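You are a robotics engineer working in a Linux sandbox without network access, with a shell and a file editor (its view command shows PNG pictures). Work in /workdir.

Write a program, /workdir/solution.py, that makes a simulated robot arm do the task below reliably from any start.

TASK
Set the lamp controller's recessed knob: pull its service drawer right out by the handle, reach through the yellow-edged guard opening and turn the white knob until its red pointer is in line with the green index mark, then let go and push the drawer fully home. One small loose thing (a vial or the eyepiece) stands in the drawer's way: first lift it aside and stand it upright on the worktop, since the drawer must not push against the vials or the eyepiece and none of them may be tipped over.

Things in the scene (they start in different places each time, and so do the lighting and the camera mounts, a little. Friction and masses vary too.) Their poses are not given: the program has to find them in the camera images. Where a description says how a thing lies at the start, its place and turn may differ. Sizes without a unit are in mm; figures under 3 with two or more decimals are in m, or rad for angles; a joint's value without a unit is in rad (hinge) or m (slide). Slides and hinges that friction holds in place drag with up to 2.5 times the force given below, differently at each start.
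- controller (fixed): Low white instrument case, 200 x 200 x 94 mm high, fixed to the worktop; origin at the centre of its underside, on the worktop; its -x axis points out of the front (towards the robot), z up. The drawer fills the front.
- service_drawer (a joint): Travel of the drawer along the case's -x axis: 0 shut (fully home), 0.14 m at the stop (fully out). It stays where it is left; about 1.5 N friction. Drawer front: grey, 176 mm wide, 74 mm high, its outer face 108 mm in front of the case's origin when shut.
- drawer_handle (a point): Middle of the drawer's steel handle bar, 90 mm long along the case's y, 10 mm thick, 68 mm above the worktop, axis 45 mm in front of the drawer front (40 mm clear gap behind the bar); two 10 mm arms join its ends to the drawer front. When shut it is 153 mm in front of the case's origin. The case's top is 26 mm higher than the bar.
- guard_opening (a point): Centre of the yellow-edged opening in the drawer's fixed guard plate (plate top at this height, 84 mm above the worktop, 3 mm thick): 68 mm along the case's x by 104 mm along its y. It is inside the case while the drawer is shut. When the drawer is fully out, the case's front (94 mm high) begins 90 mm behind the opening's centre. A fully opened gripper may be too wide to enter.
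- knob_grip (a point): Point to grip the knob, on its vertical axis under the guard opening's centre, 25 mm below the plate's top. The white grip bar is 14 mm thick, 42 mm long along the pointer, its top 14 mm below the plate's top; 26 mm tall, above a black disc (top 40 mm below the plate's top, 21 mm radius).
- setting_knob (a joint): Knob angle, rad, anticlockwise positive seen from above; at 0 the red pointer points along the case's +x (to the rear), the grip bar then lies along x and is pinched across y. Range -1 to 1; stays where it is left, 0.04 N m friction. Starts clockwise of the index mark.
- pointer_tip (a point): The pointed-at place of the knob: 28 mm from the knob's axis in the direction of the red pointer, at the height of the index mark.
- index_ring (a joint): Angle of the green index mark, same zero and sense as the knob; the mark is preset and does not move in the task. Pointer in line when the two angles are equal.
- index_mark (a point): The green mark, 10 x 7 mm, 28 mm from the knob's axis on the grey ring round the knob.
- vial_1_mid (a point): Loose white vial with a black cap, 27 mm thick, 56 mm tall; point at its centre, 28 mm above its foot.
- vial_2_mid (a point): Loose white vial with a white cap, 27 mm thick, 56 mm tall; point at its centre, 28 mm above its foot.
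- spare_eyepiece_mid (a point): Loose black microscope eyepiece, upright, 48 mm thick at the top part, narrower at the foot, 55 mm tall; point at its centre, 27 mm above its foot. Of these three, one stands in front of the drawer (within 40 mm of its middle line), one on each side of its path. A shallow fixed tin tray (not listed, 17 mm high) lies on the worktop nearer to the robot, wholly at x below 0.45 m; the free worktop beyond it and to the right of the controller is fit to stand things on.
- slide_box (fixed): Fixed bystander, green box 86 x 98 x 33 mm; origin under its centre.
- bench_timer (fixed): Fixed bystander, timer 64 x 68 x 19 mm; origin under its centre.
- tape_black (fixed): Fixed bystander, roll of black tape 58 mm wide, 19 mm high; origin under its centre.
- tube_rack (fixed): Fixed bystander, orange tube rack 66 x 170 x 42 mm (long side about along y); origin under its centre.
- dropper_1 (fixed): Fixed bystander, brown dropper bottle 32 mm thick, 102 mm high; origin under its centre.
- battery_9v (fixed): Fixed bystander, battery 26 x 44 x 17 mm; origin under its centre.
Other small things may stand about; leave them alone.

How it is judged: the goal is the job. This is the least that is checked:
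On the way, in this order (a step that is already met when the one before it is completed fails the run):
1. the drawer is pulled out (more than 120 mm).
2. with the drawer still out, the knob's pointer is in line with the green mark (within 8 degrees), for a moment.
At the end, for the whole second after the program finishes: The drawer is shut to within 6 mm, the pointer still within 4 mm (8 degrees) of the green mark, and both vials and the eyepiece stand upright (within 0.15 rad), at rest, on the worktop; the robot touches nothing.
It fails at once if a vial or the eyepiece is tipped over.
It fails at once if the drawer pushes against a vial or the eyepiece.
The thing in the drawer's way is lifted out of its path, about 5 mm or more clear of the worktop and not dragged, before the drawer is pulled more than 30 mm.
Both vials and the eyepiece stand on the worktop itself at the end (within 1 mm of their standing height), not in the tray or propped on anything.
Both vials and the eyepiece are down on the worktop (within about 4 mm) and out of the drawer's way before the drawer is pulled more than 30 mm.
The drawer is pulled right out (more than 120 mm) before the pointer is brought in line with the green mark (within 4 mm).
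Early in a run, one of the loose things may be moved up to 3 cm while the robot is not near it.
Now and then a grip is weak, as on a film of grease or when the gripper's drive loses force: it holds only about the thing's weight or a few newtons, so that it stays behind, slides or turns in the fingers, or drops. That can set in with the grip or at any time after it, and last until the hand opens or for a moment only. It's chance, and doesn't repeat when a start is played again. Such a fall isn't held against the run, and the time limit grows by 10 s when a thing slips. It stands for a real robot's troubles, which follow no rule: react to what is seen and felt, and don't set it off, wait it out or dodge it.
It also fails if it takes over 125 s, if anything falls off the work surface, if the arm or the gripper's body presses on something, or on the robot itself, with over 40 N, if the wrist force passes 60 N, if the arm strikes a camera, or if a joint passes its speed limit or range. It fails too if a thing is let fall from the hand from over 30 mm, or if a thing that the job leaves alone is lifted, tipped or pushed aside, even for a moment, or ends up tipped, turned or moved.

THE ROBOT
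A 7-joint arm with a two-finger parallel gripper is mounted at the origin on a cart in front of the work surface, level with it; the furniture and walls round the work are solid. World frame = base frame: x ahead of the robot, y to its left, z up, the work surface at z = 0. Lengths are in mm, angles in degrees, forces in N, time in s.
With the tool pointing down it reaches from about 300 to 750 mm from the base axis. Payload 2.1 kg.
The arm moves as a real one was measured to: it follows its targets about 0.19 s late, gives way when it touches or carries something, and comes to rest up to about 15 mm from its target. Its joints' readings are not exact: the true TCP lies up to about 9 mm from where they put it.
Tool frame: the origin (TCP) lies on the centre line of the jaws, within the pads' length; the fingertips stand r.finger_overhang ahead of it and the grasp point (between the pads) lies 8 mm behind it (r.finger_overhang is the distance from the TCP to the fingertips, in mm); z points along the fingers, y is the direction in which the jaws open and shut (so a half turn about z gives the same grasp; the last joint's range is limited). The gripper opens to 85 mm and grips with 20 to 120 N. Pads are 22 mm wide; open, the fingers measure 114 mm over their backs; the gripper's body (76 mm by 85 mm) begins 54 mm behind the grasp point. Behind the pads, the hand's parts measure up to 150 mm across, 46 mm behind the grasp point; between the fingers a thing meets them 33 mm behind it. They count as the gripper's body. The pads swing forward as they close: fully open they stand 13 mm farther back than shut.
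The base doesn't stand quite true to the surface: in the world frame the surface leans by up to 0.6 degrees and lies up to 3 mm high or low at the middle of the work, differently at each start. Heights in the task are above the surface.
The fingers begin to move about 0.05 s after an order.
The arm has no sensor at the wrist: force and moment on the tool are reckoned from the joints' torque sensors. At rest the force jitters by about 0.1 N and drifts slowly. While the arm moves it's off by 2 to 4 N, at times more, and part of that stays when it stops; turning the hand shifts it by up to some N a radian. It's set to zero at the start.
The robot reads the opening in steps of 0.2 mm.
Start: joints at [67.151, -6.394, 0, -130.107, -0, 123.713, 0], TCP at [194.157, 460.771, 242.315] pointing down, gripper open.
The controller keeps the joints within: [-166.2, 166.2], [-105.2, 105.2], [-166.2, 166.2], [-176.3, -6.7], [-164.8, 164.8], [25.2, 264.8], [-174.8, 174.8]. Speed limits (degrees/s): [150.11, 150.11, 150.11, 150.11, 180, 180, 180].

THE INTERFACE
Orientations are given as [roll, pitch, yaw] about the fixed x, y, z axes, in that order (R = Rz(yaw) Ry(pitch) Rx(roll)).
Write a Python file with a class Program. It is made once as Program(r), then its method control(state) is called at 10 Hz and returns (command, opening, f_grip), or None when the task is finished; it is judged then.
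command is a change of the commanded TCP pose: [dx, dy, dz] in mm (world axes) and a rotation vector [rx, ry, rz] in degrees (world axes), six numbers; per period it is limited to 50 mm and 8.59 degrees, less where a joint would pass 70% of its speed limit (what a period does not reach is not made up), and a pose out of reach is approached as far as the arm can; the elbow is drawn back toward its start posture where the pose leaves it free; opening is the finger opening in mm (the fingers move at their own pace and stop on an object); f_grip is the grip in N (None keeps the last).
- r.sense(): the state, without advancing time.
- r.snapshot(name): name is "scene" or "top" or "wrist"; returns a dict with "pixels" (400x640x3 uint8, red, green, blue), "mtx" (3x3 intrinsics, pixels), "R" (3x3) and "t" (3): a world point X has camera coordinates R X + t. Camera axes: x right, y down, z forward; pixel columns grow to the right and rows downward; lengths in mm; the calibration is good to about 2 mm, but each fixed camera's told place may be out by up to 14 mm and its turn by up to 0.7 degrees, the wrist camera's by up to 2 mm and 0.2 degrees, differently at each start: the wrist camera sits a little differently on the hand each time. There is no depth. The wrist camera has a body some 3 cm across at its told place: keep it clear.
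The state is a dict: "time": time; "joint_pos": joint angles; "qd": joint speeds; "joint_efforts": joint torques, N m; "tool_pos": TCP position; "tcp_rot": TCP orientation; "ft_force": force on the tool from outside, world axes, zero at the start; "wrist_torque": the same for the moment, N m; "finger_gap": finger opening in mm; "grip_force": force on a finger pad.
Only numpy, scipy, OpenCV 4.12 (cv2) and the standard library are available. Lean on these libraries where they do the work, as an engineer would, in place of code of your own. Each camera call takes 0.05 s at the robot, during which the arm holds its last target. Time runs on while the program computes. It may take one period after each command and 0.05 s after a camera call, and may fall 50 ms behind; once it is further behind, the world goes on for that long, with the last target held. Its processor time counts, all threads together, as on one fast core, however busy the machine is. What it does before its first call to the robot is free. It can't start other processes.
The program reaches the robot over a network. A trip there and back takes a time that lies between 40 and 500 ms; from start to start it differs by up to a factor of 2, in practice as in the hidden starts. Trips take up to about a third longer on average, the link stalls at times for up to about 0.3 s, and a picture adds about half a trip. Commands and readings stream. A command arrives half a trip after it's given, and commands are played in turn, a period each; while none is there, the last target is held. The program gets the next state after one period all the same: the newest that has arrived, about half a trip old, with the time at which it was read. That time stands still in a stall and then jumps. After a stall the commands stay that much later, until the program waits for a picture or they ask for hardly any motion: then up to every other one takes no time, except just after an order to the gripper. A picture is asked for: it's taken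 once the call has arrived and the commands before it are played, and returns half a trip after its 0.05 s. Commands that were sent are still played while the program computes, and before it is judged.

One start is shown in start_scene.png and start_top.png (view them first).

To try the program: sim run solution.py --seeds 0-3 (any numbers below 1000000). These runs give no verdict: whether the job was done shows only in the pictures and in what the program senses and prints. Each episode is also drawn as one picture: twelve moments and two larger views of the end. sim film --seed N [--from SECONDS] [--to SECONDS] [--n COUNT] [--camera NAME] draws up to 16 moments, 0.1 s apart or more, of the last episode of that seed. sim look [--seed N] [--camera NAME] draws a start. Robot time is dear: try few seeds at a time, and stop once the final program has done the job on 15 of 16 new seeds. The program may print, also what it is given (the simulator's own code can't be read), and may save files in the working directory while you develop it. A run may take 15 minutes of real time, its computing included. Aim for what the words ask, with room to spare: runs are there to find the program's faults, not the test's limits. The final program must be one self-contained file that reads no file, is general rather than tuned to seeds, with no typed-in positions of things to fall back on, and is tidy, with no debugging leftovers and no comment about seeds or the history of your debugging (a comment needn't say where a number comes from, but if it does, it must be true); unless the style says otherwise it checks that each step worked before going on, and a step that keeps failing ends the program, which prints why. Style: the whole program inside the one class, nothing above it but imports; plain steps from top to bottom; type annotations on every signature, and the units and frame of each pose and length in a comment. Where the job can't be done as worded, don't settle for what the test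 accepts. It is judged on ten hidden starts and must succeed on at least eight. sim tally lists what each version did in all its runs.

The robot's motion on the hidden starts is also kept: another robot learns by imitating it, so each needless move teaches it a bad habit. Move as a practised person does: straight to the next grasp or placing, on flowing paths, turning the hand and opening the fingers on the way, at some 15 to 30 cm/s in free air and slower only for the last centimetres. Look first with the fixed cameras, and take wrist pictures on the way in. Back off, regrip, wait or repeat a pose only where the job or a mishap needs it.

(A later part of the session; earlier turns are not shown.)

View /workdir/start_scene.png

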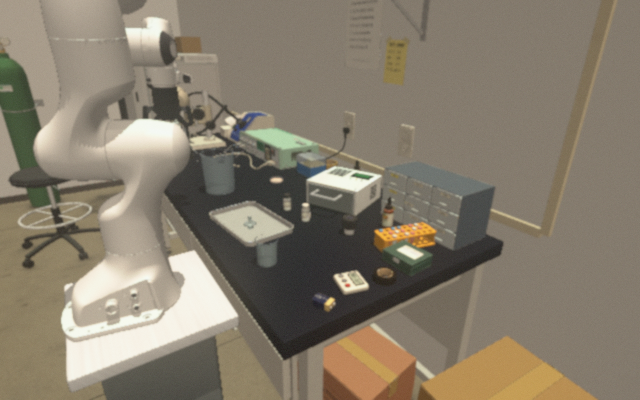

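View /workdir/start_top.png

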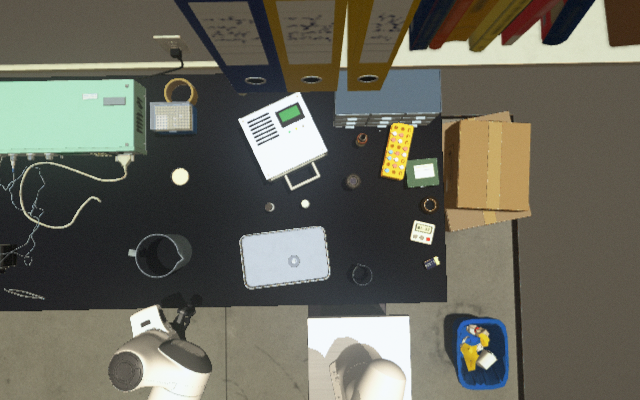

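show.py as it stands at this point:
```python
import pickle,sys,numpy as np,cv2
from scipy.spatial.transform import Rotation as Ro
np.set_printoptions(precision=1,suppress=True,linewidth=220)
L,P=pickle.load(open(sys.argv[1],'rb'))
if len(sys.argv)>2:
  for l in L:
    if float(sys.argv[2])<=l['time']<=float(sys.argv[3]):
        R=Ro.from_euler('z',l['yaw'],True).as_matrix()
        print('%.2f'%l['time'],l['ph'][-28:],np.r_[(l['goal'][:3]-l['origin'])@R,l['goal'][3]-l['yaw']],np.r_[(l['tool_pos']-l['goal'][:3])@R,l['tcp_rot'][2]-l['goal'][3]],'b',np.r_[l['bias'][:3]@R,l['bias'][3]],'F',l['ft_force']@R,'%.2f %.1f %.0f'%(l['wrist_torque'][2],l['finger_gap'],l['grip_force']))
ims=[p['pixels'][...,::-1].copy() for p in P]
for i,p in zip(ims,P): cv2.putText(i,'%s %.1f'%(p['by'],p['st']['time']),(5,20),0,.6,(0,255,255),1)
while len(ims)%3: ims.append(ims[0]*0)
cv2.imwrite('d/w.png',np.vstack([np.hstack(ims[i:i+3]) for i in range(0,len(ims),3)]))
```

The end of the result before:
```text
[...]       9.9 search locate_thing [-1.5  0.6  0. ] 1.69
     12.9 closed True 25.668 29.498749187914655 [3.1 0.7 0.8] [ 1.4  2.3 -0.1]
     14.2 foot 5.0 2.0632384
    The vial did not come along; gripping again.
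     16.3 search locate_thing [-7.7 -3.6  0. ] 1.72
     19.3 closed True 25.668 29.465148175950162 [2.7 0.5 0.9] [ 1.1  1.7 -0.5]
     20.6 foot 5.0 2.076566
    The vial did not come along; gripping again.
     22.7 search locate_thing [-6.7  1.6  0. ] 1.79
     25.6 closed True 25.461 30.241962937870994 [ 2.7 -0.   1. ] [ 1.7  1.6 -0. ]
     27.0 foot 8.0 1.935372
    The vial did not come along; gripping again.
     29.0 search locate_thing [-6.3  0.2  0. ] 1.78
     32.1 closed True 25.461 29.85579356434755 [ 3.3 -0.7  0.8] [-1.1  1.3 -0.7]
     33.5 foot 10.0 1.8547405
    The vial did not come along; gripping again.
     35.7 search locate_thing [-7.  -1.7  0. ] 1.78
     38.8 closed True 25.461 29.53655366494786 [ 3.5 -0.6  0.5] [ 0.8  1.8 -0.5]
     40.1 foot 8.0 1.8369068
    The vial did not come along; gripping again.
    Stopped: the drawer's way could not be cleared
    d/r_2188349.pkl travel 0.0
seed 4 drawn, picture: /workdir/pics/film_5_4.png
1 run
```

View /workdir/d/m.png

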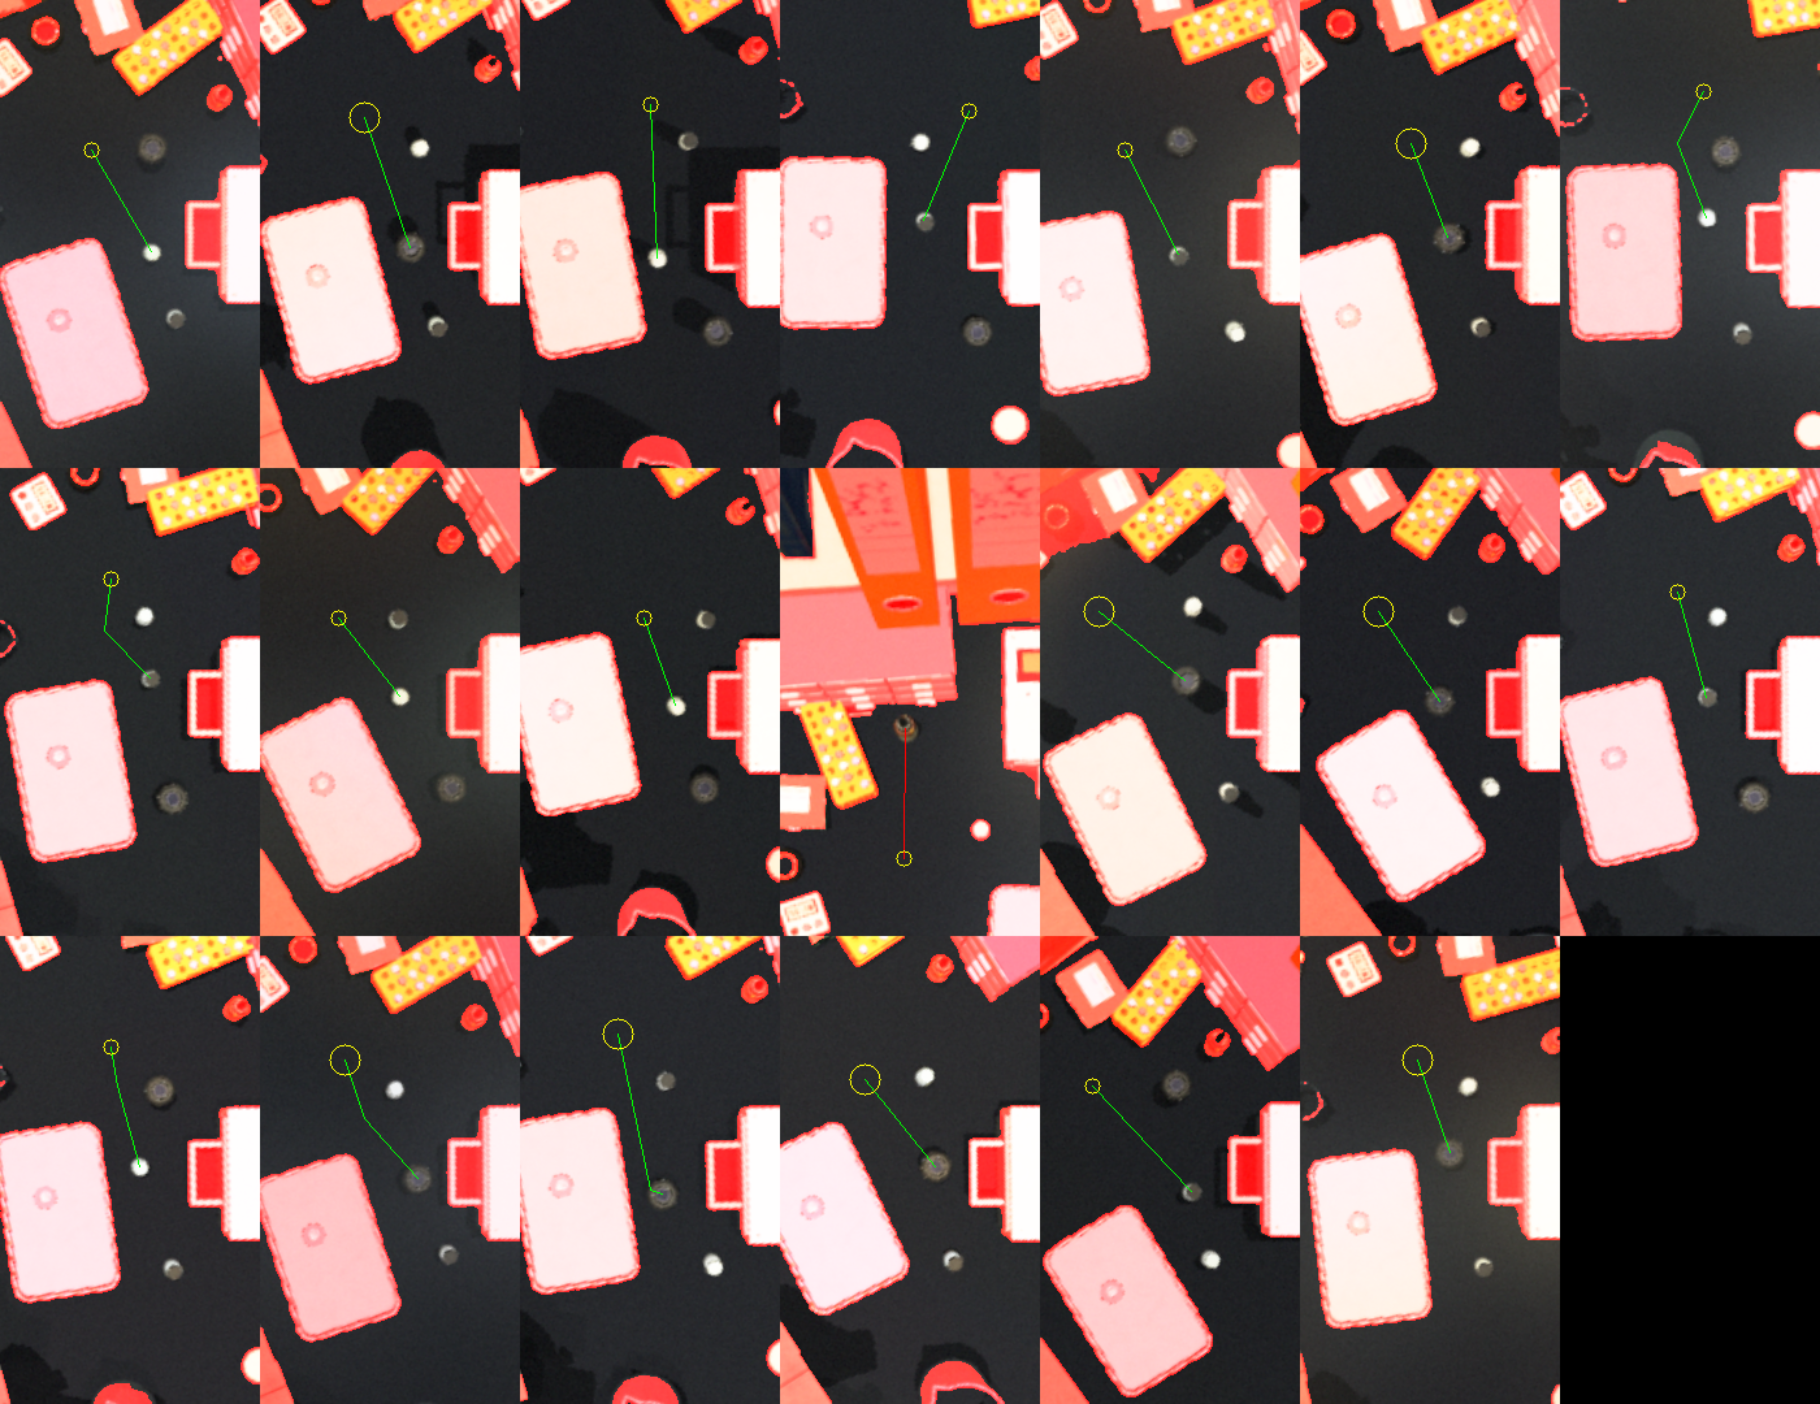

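```bash
cd /workdir; python3 show.py d/r_2188349.pkl 0 14.5
```

View /workdir/d/w.png

```text
0.00 look_in_front/move [-395.   366.2  240.8   47.7] [-2.1  3.8  0.4  0.5] b [-0.  0. -0.  0.] F [0. 0. 0.] 0.01 85.5 0
0.42 look_in_front/move [-388.7  354.9  239.7   46.2] [-8.4 15.1  1.5  2. ] b [-0.  0. -0.  0.] F [ 0.1 -0.1  0. ] 0.00 85.5 0
0.53 look_in_front/move [-378.2  336.1  237.8   43.7] [-19.   33.9   3.3   4.4] b [-0.  0.  0.  0.] F [ 0.1 -0.   0. ] -0.00 85.5 0
0.62 look_in_front/move [-365.5  313.4  235.6   40.8] [-31.6  56.5   5.5   7.4] b [-0.  0.  0.  0.] F [ 0.1 -0.  -0. ] 0.00 85.5 0
0.67 look_in_front/move [-352.9  290.8  233.4   37.9] [-44.3  79.1   7.7  10.3] b [-0.  0.  0.  0.] F [ 0.1 -0.   0. ] -0.00 85.5 0
0.76 look_in_front/move [-340.2  268.2  231.2   34.9] [-56.9 101.7   9.9  13.2] b [-0.  0.  0.  0.] F [ 0.   0.1 -0.1] 0.01 85.1 0
0.93 look_in_front/move [-327.5  245.6  229.    32. ] [-66.8 120.2  10.9  15.6] b [-0.1 -0.   0.1  0. ] F [0.5 2.  1.1] 0.06 85.1 0
1.02 look_in_front/move [-314.9  223.   226.8   29. ] [-73.1 133.6  10.6  17.2] b [-0.2 -0.2  0.5  0. ] F [-0.4  2.2  0.2] 0.02 85.1 0
1.11 look_in_front/move [-302.2  200.4  224.6   26.1] [-76.5 142.3  10.   18.3] b [-0.2 -0.2  0.5  0. ] F [-0.5  1.  -0.3] -0.00 85.1 0
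1.17 look_in_front/move [-289.6  177.8  222.4   23.1] [-81.4 152.6  10.3  19.5] b [-0.2 -0.2  0.5  0. ] F [0.8 1.7 0.6] 0.05 85.1 0
1.27 look_in_front/move [-276.9  155.2  220.2   20.2] [-78.1 149.5   9.7  19.1] b [-0.2 -0.2  0.5  0. ] F [0.7 1.4 0.2] -0.00 85.1 0
1.43 look_in_front/move [-264.3  132.6  218.    17.3] [-69.3 133.5   9.   17.1] b [-0.2 -0.2  0.5  0. ] F [1.4 0.8 0.7] 0.02 85.1 0
1.52 look_in_front/move [-251.6  110.   215.7   14.3] [-70.8 134.6   9.9  17.4] b [-0.2 -0.2  0.5  0. ] F [-0.1  1.6  0.2] -0.07 85.1 0
1.63 look_in_front/move [-238.9   87.4  213.5   11.4] [-70.8 132.4  10.4  17.1] b [-0.2 -0.2  0.5  0. ] F [ 0.5  1.1 -0.3] -0.01 85.1 0
1.71 look_in_front/move [-226.3   64.8  211.3    8.4] [-74.9 138.   11.5  17.9] b [-0.2 -0.2  0.5  0. ] F [ 0.7  1.9 -0.4] -0.04 85.1 0
1.81 look_in_front/move [-213.6   42.2  209.1    5.5] [-76.7 137.7  13.1  17.9] b [-0.2 -0.2  0.5  0. ] F [ 0.1  2.3 -0.2] -0.08 85.1 0
1.93 look_in_front/move [-202.3   22.   207.1    2.9] [-75.3 129.2  14.   16.8] b [-0.2 -0.2  0.5  0. ] F [1.1 1.  0.3] -0.01 85.1 0
2.00 look_in_front/move [-194.4    7.9  205.8    1. ] [-76.8 127.9  13.9  16.6] b [-0.2 -0.2  0.5  0. ] F [1.4 1.4 0.3] 0.01 85.1 0
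2.04 look_in_front/move [-190.8    1.4  205.1    0.2] [-76.6 125.1  13.6  16.2] b [-0.2 -0.2  0.5  0. ] F [ 0.7  1.7 -0.1] -0.07 85.1 0
2.23 look_in_front/move [-190.    0.  205.    0.] [-59.7  89.2   9.8  11.7] b [-0.2 -0.2  0.5  0. ] F [ 0.8  3.1 -0.7] -0.08 85.1 0
2.29 clear_the_way/pick/move [-203.9   16.2  198.7   -1.2] [-50.3  76.5  11.    9.9] b [0.7 0.4 0.7 0. ] F [0.  3.2 0.8] -0.12 85.1 0
2.98 clear_the_way/pick/move [-204.8   14.6  191.5   -1.1] [-4.6 -1.7  7.9 -0.2] b [1.6 1.  1.  0. ] F [1.7 2.  0.2] -0.04 85.1 0
3.06 clear_the_way/pick/move [-206.4   11.8  179.4   -1. ] [-2.7  1.7 20.2 -0.2] b [2.4 1.5 1.3 0. ] F [0.7 1.4 0.4] -0.04 85.1 0
3.17 clear_the_way/pick/move [-208.3    8.6  164.9   -0.8] [-0.7  5.3 34.9 -0.4] b [3.2 1.9 1.5 0. ] F [0.7 1.8 0.5] -0.06 85.1 0
3.25 clear_the_way/pick/move [-210.2    5.3  150.4   -0.7] [ 1.3  8.6 49.4 -0.5] b [4.  2.2 1.3 0. ] F [0.7 1.6 0.4] -0.06 80.5 0
3.38 clear_the_way/pick/move [-212.1    2.   135.8   -0.5] [ 3.1 12.3 63.7 -0.6] b [4.7 2.5 1.1 0. ] F [1.3 1.5 1. ] -0.02 63.3 0
3.45 clear_the_way/pick/move [-214.    -1.2  121.3   -0.4] [ 5.  15.7 77.  -0.8] b [5.5 2.7 1.  0. ] F [1.9 1.  1.2] 0.02 59.0 0
3.50 clear_the_way/pick/move [-215.9   -4.4  107.3   -0.2] [ 7.2 18.7 89.3 -1. ] b [6.1 2.9 0.9 0. ] F [2.2 1.8 0.9] -0.01 59.0 0
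3.66 clear_the_way/pick/move [-217.3   -6.9   96.2   -0.1] [10.1 18.9 88.2 -1.2] b [6.3 3.  0.8 0.1] F [2.6 3.3 0.9] -0.08 59.0 0
3.76 clear_the_way/pick/move [-218.1   -8.3   89.9   -0. ] [10.7 17.8 81.5 -1.2] b [6.3 3.1 0.8 0.1] F [1.5 3.7 0.8] -0.13 59.0 0
3.86 clear_the_way/pick/move [-218.4   -8.8   88.     0. ] [ 9.9 15.1 68.1 -1.1] b [6.2 3.1 0.7 0.2] F [ 1.5  2.3 -0.4] -0.07 59.0 0
3.97 lear_the_way/pick/enter/move [-218.8   -8.5   85.8    0. ] [ 8.8 11.3 53.2 -0.9] b [5.5 3.  0.8 0.2] F [1.4 1.8 0.5] -0.05 59.0 0
4.74 lear_the_way/pick/enter/move [-219.6   -8.1   80.2    0. ] [ 5.6  0.6  7.9 -0.3] b [4.9 2.8 0.9 0.3] F [1.6 2.4 0.5] -0.07 59.0 0
4.86 lear_the_way/pick/enter/move [-220.5   -7.6   72.3    0. ] [ 6.4  0.2 15.8 -0.3] b [4.3 2.7 1.  0.3] F [1.5 2.2 0.6] -0.07 59.0 0
4.92 lear_the_way/pick/enter/move [-220.9   -7.4   64.3    0. ] [ 6.9  0.  23.8 -0.2] b [3.6 2.5 1.2 0.3] F [1.7 2.3 0.5] -0.05 59.0 0
5.05 lear_the_way/pick/enter/move [-220.9   -7.4   57.3    0. ] [ 6.9  0.1 30.8 -0.2] b [3.  2.3 1.1 0.4] F [1.6 2.3 0.5] -0.07 59.0 0
5.12 lear_the_way/pick/enter/move [-220.9   -7.4   50.3    0. ] [ 6.9  0.3 37.6 -0.2] b [2.3 2.  1.2 0.4] F [1.5 2.4 0.2] -0.08 59.0 0
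5.20 lear_the_way/pick/enter/move [-220.9   -7.4   43.3    0. ] [ 6.4  0.7 43.5 -0.2] b [1.7 1.7 1.2 0.4] F [2.1 2.  0.9] -0.04 59.0 0
5.34 lear_the_way/pick/enter/move [-220.9   -7.4   36.3    0. ] [ 4.4  1.  45.2 -0.1] b [1.3 1.5 1.3 0.5] F [1.5 1.8 0.6] -0.04 59.0 0
5.43 lear_the_way/pick/enter/move [-220.9   -7.4   30.5    0. ] [ 2.9  1.1 45.4 -0.1] b [1.  1.3 1.3 0.5] F [1.7 3.  1.2] -0.09 59.0 0
5.54 lear_the_way/pick/enter/move [-220.9   -7.4   27.1    0. ] [ 1.4  1.1 41.  -0. ] b [0.8 1.1 1.2 0.5] F [1.1 1.8 0.3] -0.05 59.0 0
5.65 lear_the_way/pick/enter/move [-220.9   -7.4   26.     0. ] [ 0.3  1.  33.8  0. ] b [0.7 0.9 1.2 0.5] F [ 0.9  1.7 -0.2] -0.06 59.0 0
5.75 /pick/close_on/close_on/hold [-220.9   -7.4   26.     0. ] [-0.4  0.7 26.8  0. ] b [0.7 0.9 1.2 0.5] F [1.1 2.7 0.4] -0.11 59.0 0
5.85 /pick/close_on/close_on/hold [-220.9   -7.4   26.     0. ] [-0.8  0.3 20.2  0.1] b [0.7 0.9 1.2 0.5] F [1.7 1.5 0.8] -0.01 59.0 0
5.96 /pick/close_on/close_on/hold [-220.9   -7.4   26.     0. ] [-1.2  0.  13.2  0.1] b [0.7 0.9 1.2 0.5] F [0.8 1.7 0.5] -0.06 59.0 0
6.05 /pick/close_on/close_on/hold [-220.9   -7.4   26.     0. ] [-1.6 -0.3  8.   0.1] b [0.7 0.9 1.2 0.5] F [ 2.4  2.3 -0.4] -0.04 59.0 0
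6.13 /pick/close_on/close_on/hold [-220.9   -7.4   26.     0. ] [-2.  -0.4  4.3  0.1] b [0.7 0.9 1.2 0.5] F [ 1.3  1.9 -0.5] -0.06 59.0 0
6.26 /pick/close_on/close_on/hold [-220.9   -7.4   26.     0. ] [-2.3 -0.5  1.5  0.1] b [0.7 0.9 1.2 0.5] F [1.8 1.6 1.2] -0.02 42.0 0
6.34 /pick/close_on/close_on/hold [-220.9   -7.4   26.     0. ] [-2.3 -0.3  1.2  0.1] b [0.7 0.9 1.2 0.5] F [1.3 2.1 2.2] -0.01 29.6 1
6.44 clear_the_way/pick/move [-220.9   -7.4   27.2    0. ] [-1.7 -0.2  0.2  0. ] b [1.  0.9 1.  0.5] F [0.8 0.9 2.1] -0.04 25.7 30
6.55 clear_the_way/pick/move [-220.9   -7.4   30.7    0. ] [-1.7 -0.1 -3.4 -0. ] b [1.2 1.  0.8 0.5] F [0.5 1.1 3.2] -0.03 25.7 30
6.65 clear_the_way/pick/move [-220.9   -7.4   36.5    0. ] [-1.6 -0.1 -9.2 -0. ] b [1.5 1.  0.6 0.5] F [0.4 0.7 4.3] -0.02 25.7 30
6.72 clear_the_way/pick/move [-220.9   -7.4   42.5    0. ] [ -1.5  -0.1 -15.2  -0.1] b [1.7 1.  0.5 0.5] F [0.7 0.5 4.4] 0.00 25.7 30
6.84 clear_the_way/pick/move [-220.9   -7.4   46.3    0. ] [ -1.3  -0.1 -19.1  -0.1] b [1.9 1.  0.4 0.5] F [1.  0.6 5.1] 0.00 25.7 30
6.90 clear_the_way/pick/move [-220.9   -7.4   47.8    0. ] [ -1.2  -0.1 -20.6  -0.1] b [2.1 1.  0.4 0.5] F [1.  0.3 4.9] 0.01 25.7 30
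6.97 clear_the_way/pick/move [-220.9   -7.4   48.     0. ] [ -1.2  -0.  -20.7  -0.1] b [2.2 1.  0.4 0.5] F [1.  0.2 4.2] 0.03 25.7 30
7.15 foot_height/foot_height/hold [-220.9   -7.4   48.     0. ] [ -0.8   0.4 -20.5  -0.1] b [2.2 1.  0.4 0.5] F [1.5 0.4 0.5] 0.03 25.7 30
7.23 clear_the_way/pick/move [-220.9   -7.4   46.8    0. ] [ -0.3   0.8 -18.5  -0.1] b [1.3 0.8 0.6 0.5] F [ 1.8  1.2 -0.2] 0.00 25.7 30
7.86 clear_the_way/pick/move [-220.9   -7.4   43.3    0. ] [ 6.2  1.4 -2.3  0. ] b [0.4 0.6 1.4 0.5] F [ 1.5  2.  -2.4] -0.04 25.7 30
8.00 clear_the_way/pick/move [-220.9   -7.4   37.5    0. ] [6.2 1.4 3.5 0.1] b [-0.5  0.4  2.3  0.5] F [ 1.7  2.2 -2.4] -0.05 25.7 30
8.07 clear_the_way/pick/move [-220.9   -7.4   31.5    0. ] [6.2 1.5 9.5 0.1] b [-1.5  0.2  3.2  0.5] F [ 1.7  2.2 -2.4] -0.05 25.7 30
8.20 clear_the_way/pick/move [-220.9   -7.4   27.7    0. ] [ 6.2  1.5 13.4  0.1] b [-2.4 -0.1  4.1  0.5] F [ 1.9  2.3 -2.5] -0.05 25.7 30
8.30 clear_the_way/pick/move [-220.9   -7.4   26.2    0. ] [ 6.2  1.5 14.9  0.1] b [-3.3 -0.3  4.5  0.5] F [ 1.9  2.5 -2.3] -0.05 25.7 30
8.40 clear_the_way/pick/move [-220.9   -7.4   26.     0. ] [ 5.8  1.3 14.8  0.1] b [-4.2 -0.5  4.4  0.5] F [ 2.3  2.5 -2. ] -0.05 25.7 30
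8.51 ar_the_way/pick/release/hold [-220.9   -7.4   26.     0. ] [ 4.2  1.2 13.8  0. ] b [-4.2 -0.5  4.4  0.5] F [ 2.5  2.4 -1.4] -0.04 25.7 30
8.59 ar_the_way/pick/release/hold [-220.9   -7.4   26.     0. ] [ 2.   1.1 12.2  0. ] b [-4.2 -0.5  4.4  0.5] F [ 1.8  1.4 -0.7] -0.01 25.7 30
8.68 ar_the_way/pick/release/hold [-220.9   -7.4   26.     0. ] [-0.7  1.   9.7 -0. ] b [-4.2 -0.5  4.4  0.5] F [ 2.2  1.4 -0.5] 0.01 25.7 30
8.78 clear_the_way/pick/move [-220.9   -7.4   30.3    0. ] [-3.   0.9  2.7 -0. ] b [-3.7 -0.6  4.4  0.5] F [1.3 1.5 0.2] -0.03 25.7 30
8.89 clear_the_way/pick/move [-220.9   -7.4   43.3    0. ] [ -4.7   0.6 -12.3  -0. ] b [-3.  -0.7  4.5  0.5] F [1.8 1.3 0.9] -0.01 30.4 0
9.01 clear_the_way/pick/move [-220.9   -7.4   62.3    0. ] [ -5.1   0.4 -31.7   0. ] b [-2.3 -0.8  4.   0.5] F [1.3 1.2 1. ] -0.01 47.6 0
9.10 clear_the_way/pick/move [-220.9   -7.4   78.7    0. ] [ -5.1   0.4 -48.1   0. ] b [-1.5 -0.8  3.4  0.5] F [1.6 1.1 1.1] -0.01 58.8 0
9.18 clear_the_way/pick/move [-220.9   -7.4   86.3    0. ] [ -5.1   0.3 -55.8   0.1] b [-0.8 -0.9  3.3  0.5] F [1.5 1.3 1.2] -0.03 59.0 0
9.29 clear_the_way/pick/move [-220.9   -7.4   88.     0. ] [ -5.1   0.3 -57.5   0.1] b [ 0.  -0.9  3.3  0.4] F [1.3 1.2 0.9] -0.01 59.0 0
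9.38 lear_the_way/pick/enter/move [-221.1   -7.3   85.8    0. ] [ -4.4   0.  -54.3   0.2] b [-0.8 -0.9  3.2  0.4] F [ 1.   1.3 -0.2] -0.03 59.0 0
9.98 lear_the_way/pick/enter/move [-221.6   -7.1   80.2    0. ] [ 6.  -0.4  9.3  0.6] b [-1.6 -0.9  3.   0.3] F [ 1.8  1.9 -0.4] -0.04 59.0 0
10.08 lear_the_way/pick/enter/move [-222.1   -7.    72.2    0. ] [ 6.1 -0.6 17.   0.6] b [-2.3 -0.9  2.8  0.2] F [ 1.3  2.7 -0.5] -0.07 59.0 0
10.16 lear_the_way/pick/enter/move [-222.4   -6.9   64.1    0. ] [ 6.2 -0.6 25.   0.6] b [-3.  -0.9  2.7  0.1] F [ 1.1  2.5 -0.3] -0.07 59.0 0
10.23 lear_the_way/pick/enter/move [-222.4   -6.9   57.1    0. ] [ 6.2 -0.6 32.   0.6] b [-3.7 -0.9  2.5 -0. ] F [ 1.2  2.6 -0.4] -0.09 59.0 0
10.30 lear_the_way/pick/enter/move [-222.4   -6.9   50.1    0. ] [ 6.1 -0.6 39.   0.6] b [-4.4 -0.9  2.3 -0.1] F [ 1.1  2.6 -0.1] -0.09 59.0 0
10.43 lear_the_way/pick/enter/move [-222.4   -6.9   43.1    0. ] [ 4.7 -0.4 44.9  0.6] b [-4.9 -0.9  2.3 -0.2] F [0.6 2.  0.6] -0.07 59.0 0
10.57 lear_the_way/pick/enter/move [-222.4   -6.9   36.2    0. ] [-0.2 -0.1 46.5  0.5] b [-4.7 -0.9  2.3 -0.3] F [2.1 2.4 0.5] -0.05 59.0 0
10.68 lear_the_way/pick/enter/move [-222.4   -6.9   30.5    0. ] [-3.3 -0.  45.9  0.4] b [-4.1 -0.9  2.2 -0.3] F [1.9 2.2 1.1] -0.05 59.0 0
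10.75 lear_the_way/pick/enter/move [-222.4   -6.9   27.1    0. ] [-4.7 -0.  43.5  0.3] b [-3.4 -0.9  2.2 -0.4] F [0.4 2.2 0.2] -0.10 59.0 0
10.88 lear_the_way/pick/enter/move [-222.4   -6.9   26.     0. ] [-6.2 -0.2 33.8  0.2] b [-2.5 -0.9  2.2 -0.4] F [1.9 3.2 0.8] -0.10 59.0 0
10.96 lear_the_way/pick/enter/hold [-222.4   -6.9   26.     0. ] [-6.8 -0.3 27.9  0.2] b [-1.5 -0.8  2.2 -0.4] F [2.2 2.  0.5] -0.03 59.0 0
11.07 lear_the_way/pick/enter/hold [-222.4   -6.9   26.     0. ] [-7.2 -0.5 19.3  0.1] b [-0.5 -0.7  2.1 -0.5] F [1.5 2.  0.5] -0.05 59.0 0
11.17 lear_the_way/pick/enter/hold [-222.4   -6.9   26.     0. ] [-7.5 -0.7 13.2  0. ] b [ 0.5 -0.6  2.2 -0.5] F [1.7 2.7 0.9] -0.09 59.0 0
11.28 lear_the_way/pick/enter/hold [-222.4   -6.9   26.     0. ] [-8.  -0.7  6.7 -0. ] b [ 1.5 -0.4  2.2 -0.5] F [1.  2.5 0.6] -0.10 59.0 0
11.38 lear_the_way/pick/enter/hold [-222.4   -6.9   26.     0. ] [-8.3 -0.6  3.2 -0.1] b [ 2.6 -0.2  2.2 -0.5] F [1.1 3.2 1.2] -0.12 59.0 0
11.49 lear_the_way/pick/enter/hold [-222.4   -6.9   26.     0. ] [-8.4 -0.5  1.9 -0.1] b [ 3.6 -0.1  2.2 -0.4] F [1.3 2.6 0.9] -0.09 59.0 0
11.57 lear_the_way/pick/enter/hold [-222.4   -6.9   26.     0. ] [-8.  -0.3  2.  -0.1] b [ 4.6  0.   2.  -0.4] F [1.2 2.5 0.6] -0.09 59.0 0
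11.66 lear_the_way/pick/enter/hold [-222.4   -6.9   26.     0. ] [-6.9 -0.1  2.7 -0.2] b [ 5.5  0.1  1.6 -0.4] F [ 1.9  2.6 -0.3] -0.07 59.0 0
11.77 lear_the_way/pick/enter/hold [-222.4   -6.9   26.     0. ] [-5.5  0.1  3.4 -0.2] b [ 6.4  0.1  1.1 -0.4] F [ 2.   1.9 -0.1] -0.03 59.0 0
11.85 lear_the_way/pick/enter/hold [-222.4   -6.9   26.     0. ] [-4.5  0.2  3.8 -0.2] b [ 7.   0.   0.5 -0.3] F [1.8 1.7 0.2] -0.04 59.0 0
11.96 lear_the_way/pick/enter/hold [-222.4   -6.9   26.     0. ] [-3.3  0.5  3.9 -0.2] b [ 7.5 -0.  -0.1 -0.3] F [ 1.3  1.9 -0. ] -0.05 59.0 0
12.02 lear_the_way/pick/enter/hold [-222.4   -6.9   26.     0. ] [-2.7  0.6  3.8 -0.2] b [ 7.9 -0.1 -0.6 -0.3] F [ 1.6  1.7 -0.1] -0.04 59.0 0
12.11 /pick/close_on/close_on/hold [-222.4   -6.9   26.     0. ] [-1.8  0.8  3.6 -0.2] b [ 7.9 -0.1 -0.6 -0.3] F [ 1.8  1.5 -0.2] -0.02 59.0 0
12.29 /pick/close_on/close_on/hold [-222.4   -6.9   26.     0. ] [ 0.   0.9  2.9 -0.1] b [ 7.9 -0.1 -0.6 -0.3] F [ 1.9  1.9 -0.2] -0.03 59.0 0
12.30 /pick/close_on/close_on/hold [-222.4   -6.9   26.     0. ] [ 0.1  0.9  2.9 -0.1] b [ 7.9 -0.1 -0.6 -0.3] F [ 1.9  1.8 -0. ] -0.04 59.0 0
12.48 /pick/close_on/close_on/hold [-222.4   -6.9   26.     0. ] [ 1.4  0.8  1.8 -0.1] b [ 7.9 -0.1 -0.6 -0.3] F [1.7 2.4 0.1] -0.06 59.0 0
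12.59 /pick/close_on/close_on/hold [-222.4   -6.9   26.     0. ] [ 1.9  0.7  1.1 -0.1] b [ 7.9 -0.1 -0.6 -0.3] F [1.5 2.7 0.1] -0.09 57.5 0
12.68 /pick/close_on/close_on/hold [-222.4   -6.9   26.     0. ] [ 2.1  0.7  0.7 -0.1] b [ 7.9 -0.1 -0.6 -0.3] F [1.5 2.5 0.6] -0.08 44.5 0
12.78 /pick/close_on/close_on/hold [-222.4   -6.9   26.     0. ] [ 2.3  0.6  0.4 -0.1] b [ 7.9 -0.1 -0.6 -0.3] F [1.3 2.2 0.8] -0.07 30.8 0
12.87 clear_the_way/pick/move [-222.4   -6.9   27.2    0. ] [ 3.1  0.7 -0.4 -0.1] b [ 7.5 -0.2 -0.7 -0.3] F [ 1.4  2.3 -0.1] -0.09 25.7 29
12.98 clear_the_way/pick/move [-222.4   -6.9   30.7    0. ] [ 3.1  0.7 -4.1 -0.1] b [ 7.  -0.3 -0.8 -0.3] F [1.1 2.2 0.8] -0.07 25.7 30
13.09 clear_the_way/pick/move [-222.4   -6.9   36.5    0. ] [ 3.1  0.7 -9.9 -0.1] b [ 6.5 -0.4 -0.9 -0.3] F [1.  2.3 0.7] -0.08 25.7 30
13.18 clear_the_way/pick/move [-222.4   -6.9   42.5    0. ] [  3.1   0.7 -15.9  -0.1] b [ 6.1 -0.6 -1.  -0.2] F [1.  2.3 0.8] -0.09 25.7 30
13.27 clear_the_way/pick/move [-222.4   -6.9   46.3    0. ] [  3.1   0.7 -19.7  -0.1] b [ 5.6 -0.7 -1.  -0.2] F [1.  2.4 1. ] -0.09 25.7 30
13.37 clear_the_way/pick/move [-222.4   -6.9   47.8    0. ] [  3.1   0.7 -21.3  -0.1] b [ 5.1 -0.8 -1.  -0.2] F [1.1 2.5 1. ] -0.08 25.7 30
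13.46 clear_the_way/pick/move [-222.4   -6.9   48.     0. ] [  3.2   0.7 -21.4  -0. ] b [ 4.7 -0.9 -1.  -0.2] F [1.  2.5 0.6] -0.09 25.7 30
13.55 foot_height/foot_height/hold [-222.4   -6.9   48.     0. ] [  3.3   0.6 -21.3  -0. ] b [ 4.7 -0.9 -1.  -0.2] F [ 1.   2.3 -0.2] -0.08 25.7 30
13.62 clear_the_way/pick/move [-222.4   -6.9   46.8    0. ] [  3.8   0.4 -19.8  -0. ] b [ 3.7 -1.  -0.6 -0.2] F [ 1.1  2.5 -0. ] -0.07 25.7 30
14.29 clear_the_way/pick/move [-222.4   -6.9   43.3    0. ] [ 9.6 -0.6 -3.8 -0. ] b [ 2.7 -1.   0.3 -0.2] F [ 1.4  1.8 -0.9] -0.04 25.7 29
14.36 clear_the_way/pick/move [-222.4   -6.9   37.5    0. ] [ 9.6 -0.6  2.1 -0. ] b [ 1.7 -1.1  1.2 -0.2] F [ 1.4  1.9 -0.7] -0.06 25.7 29
14.46 clear_the_way/pick/move [-222.4   -6.9   31.5    0. ] [ 9.6 -0.6  8.1 -0. ] b [ 0.7 -1.2  2.1 -0.2] F [ 1.5  1.9 -0.7] -0.04 25.7 29
```

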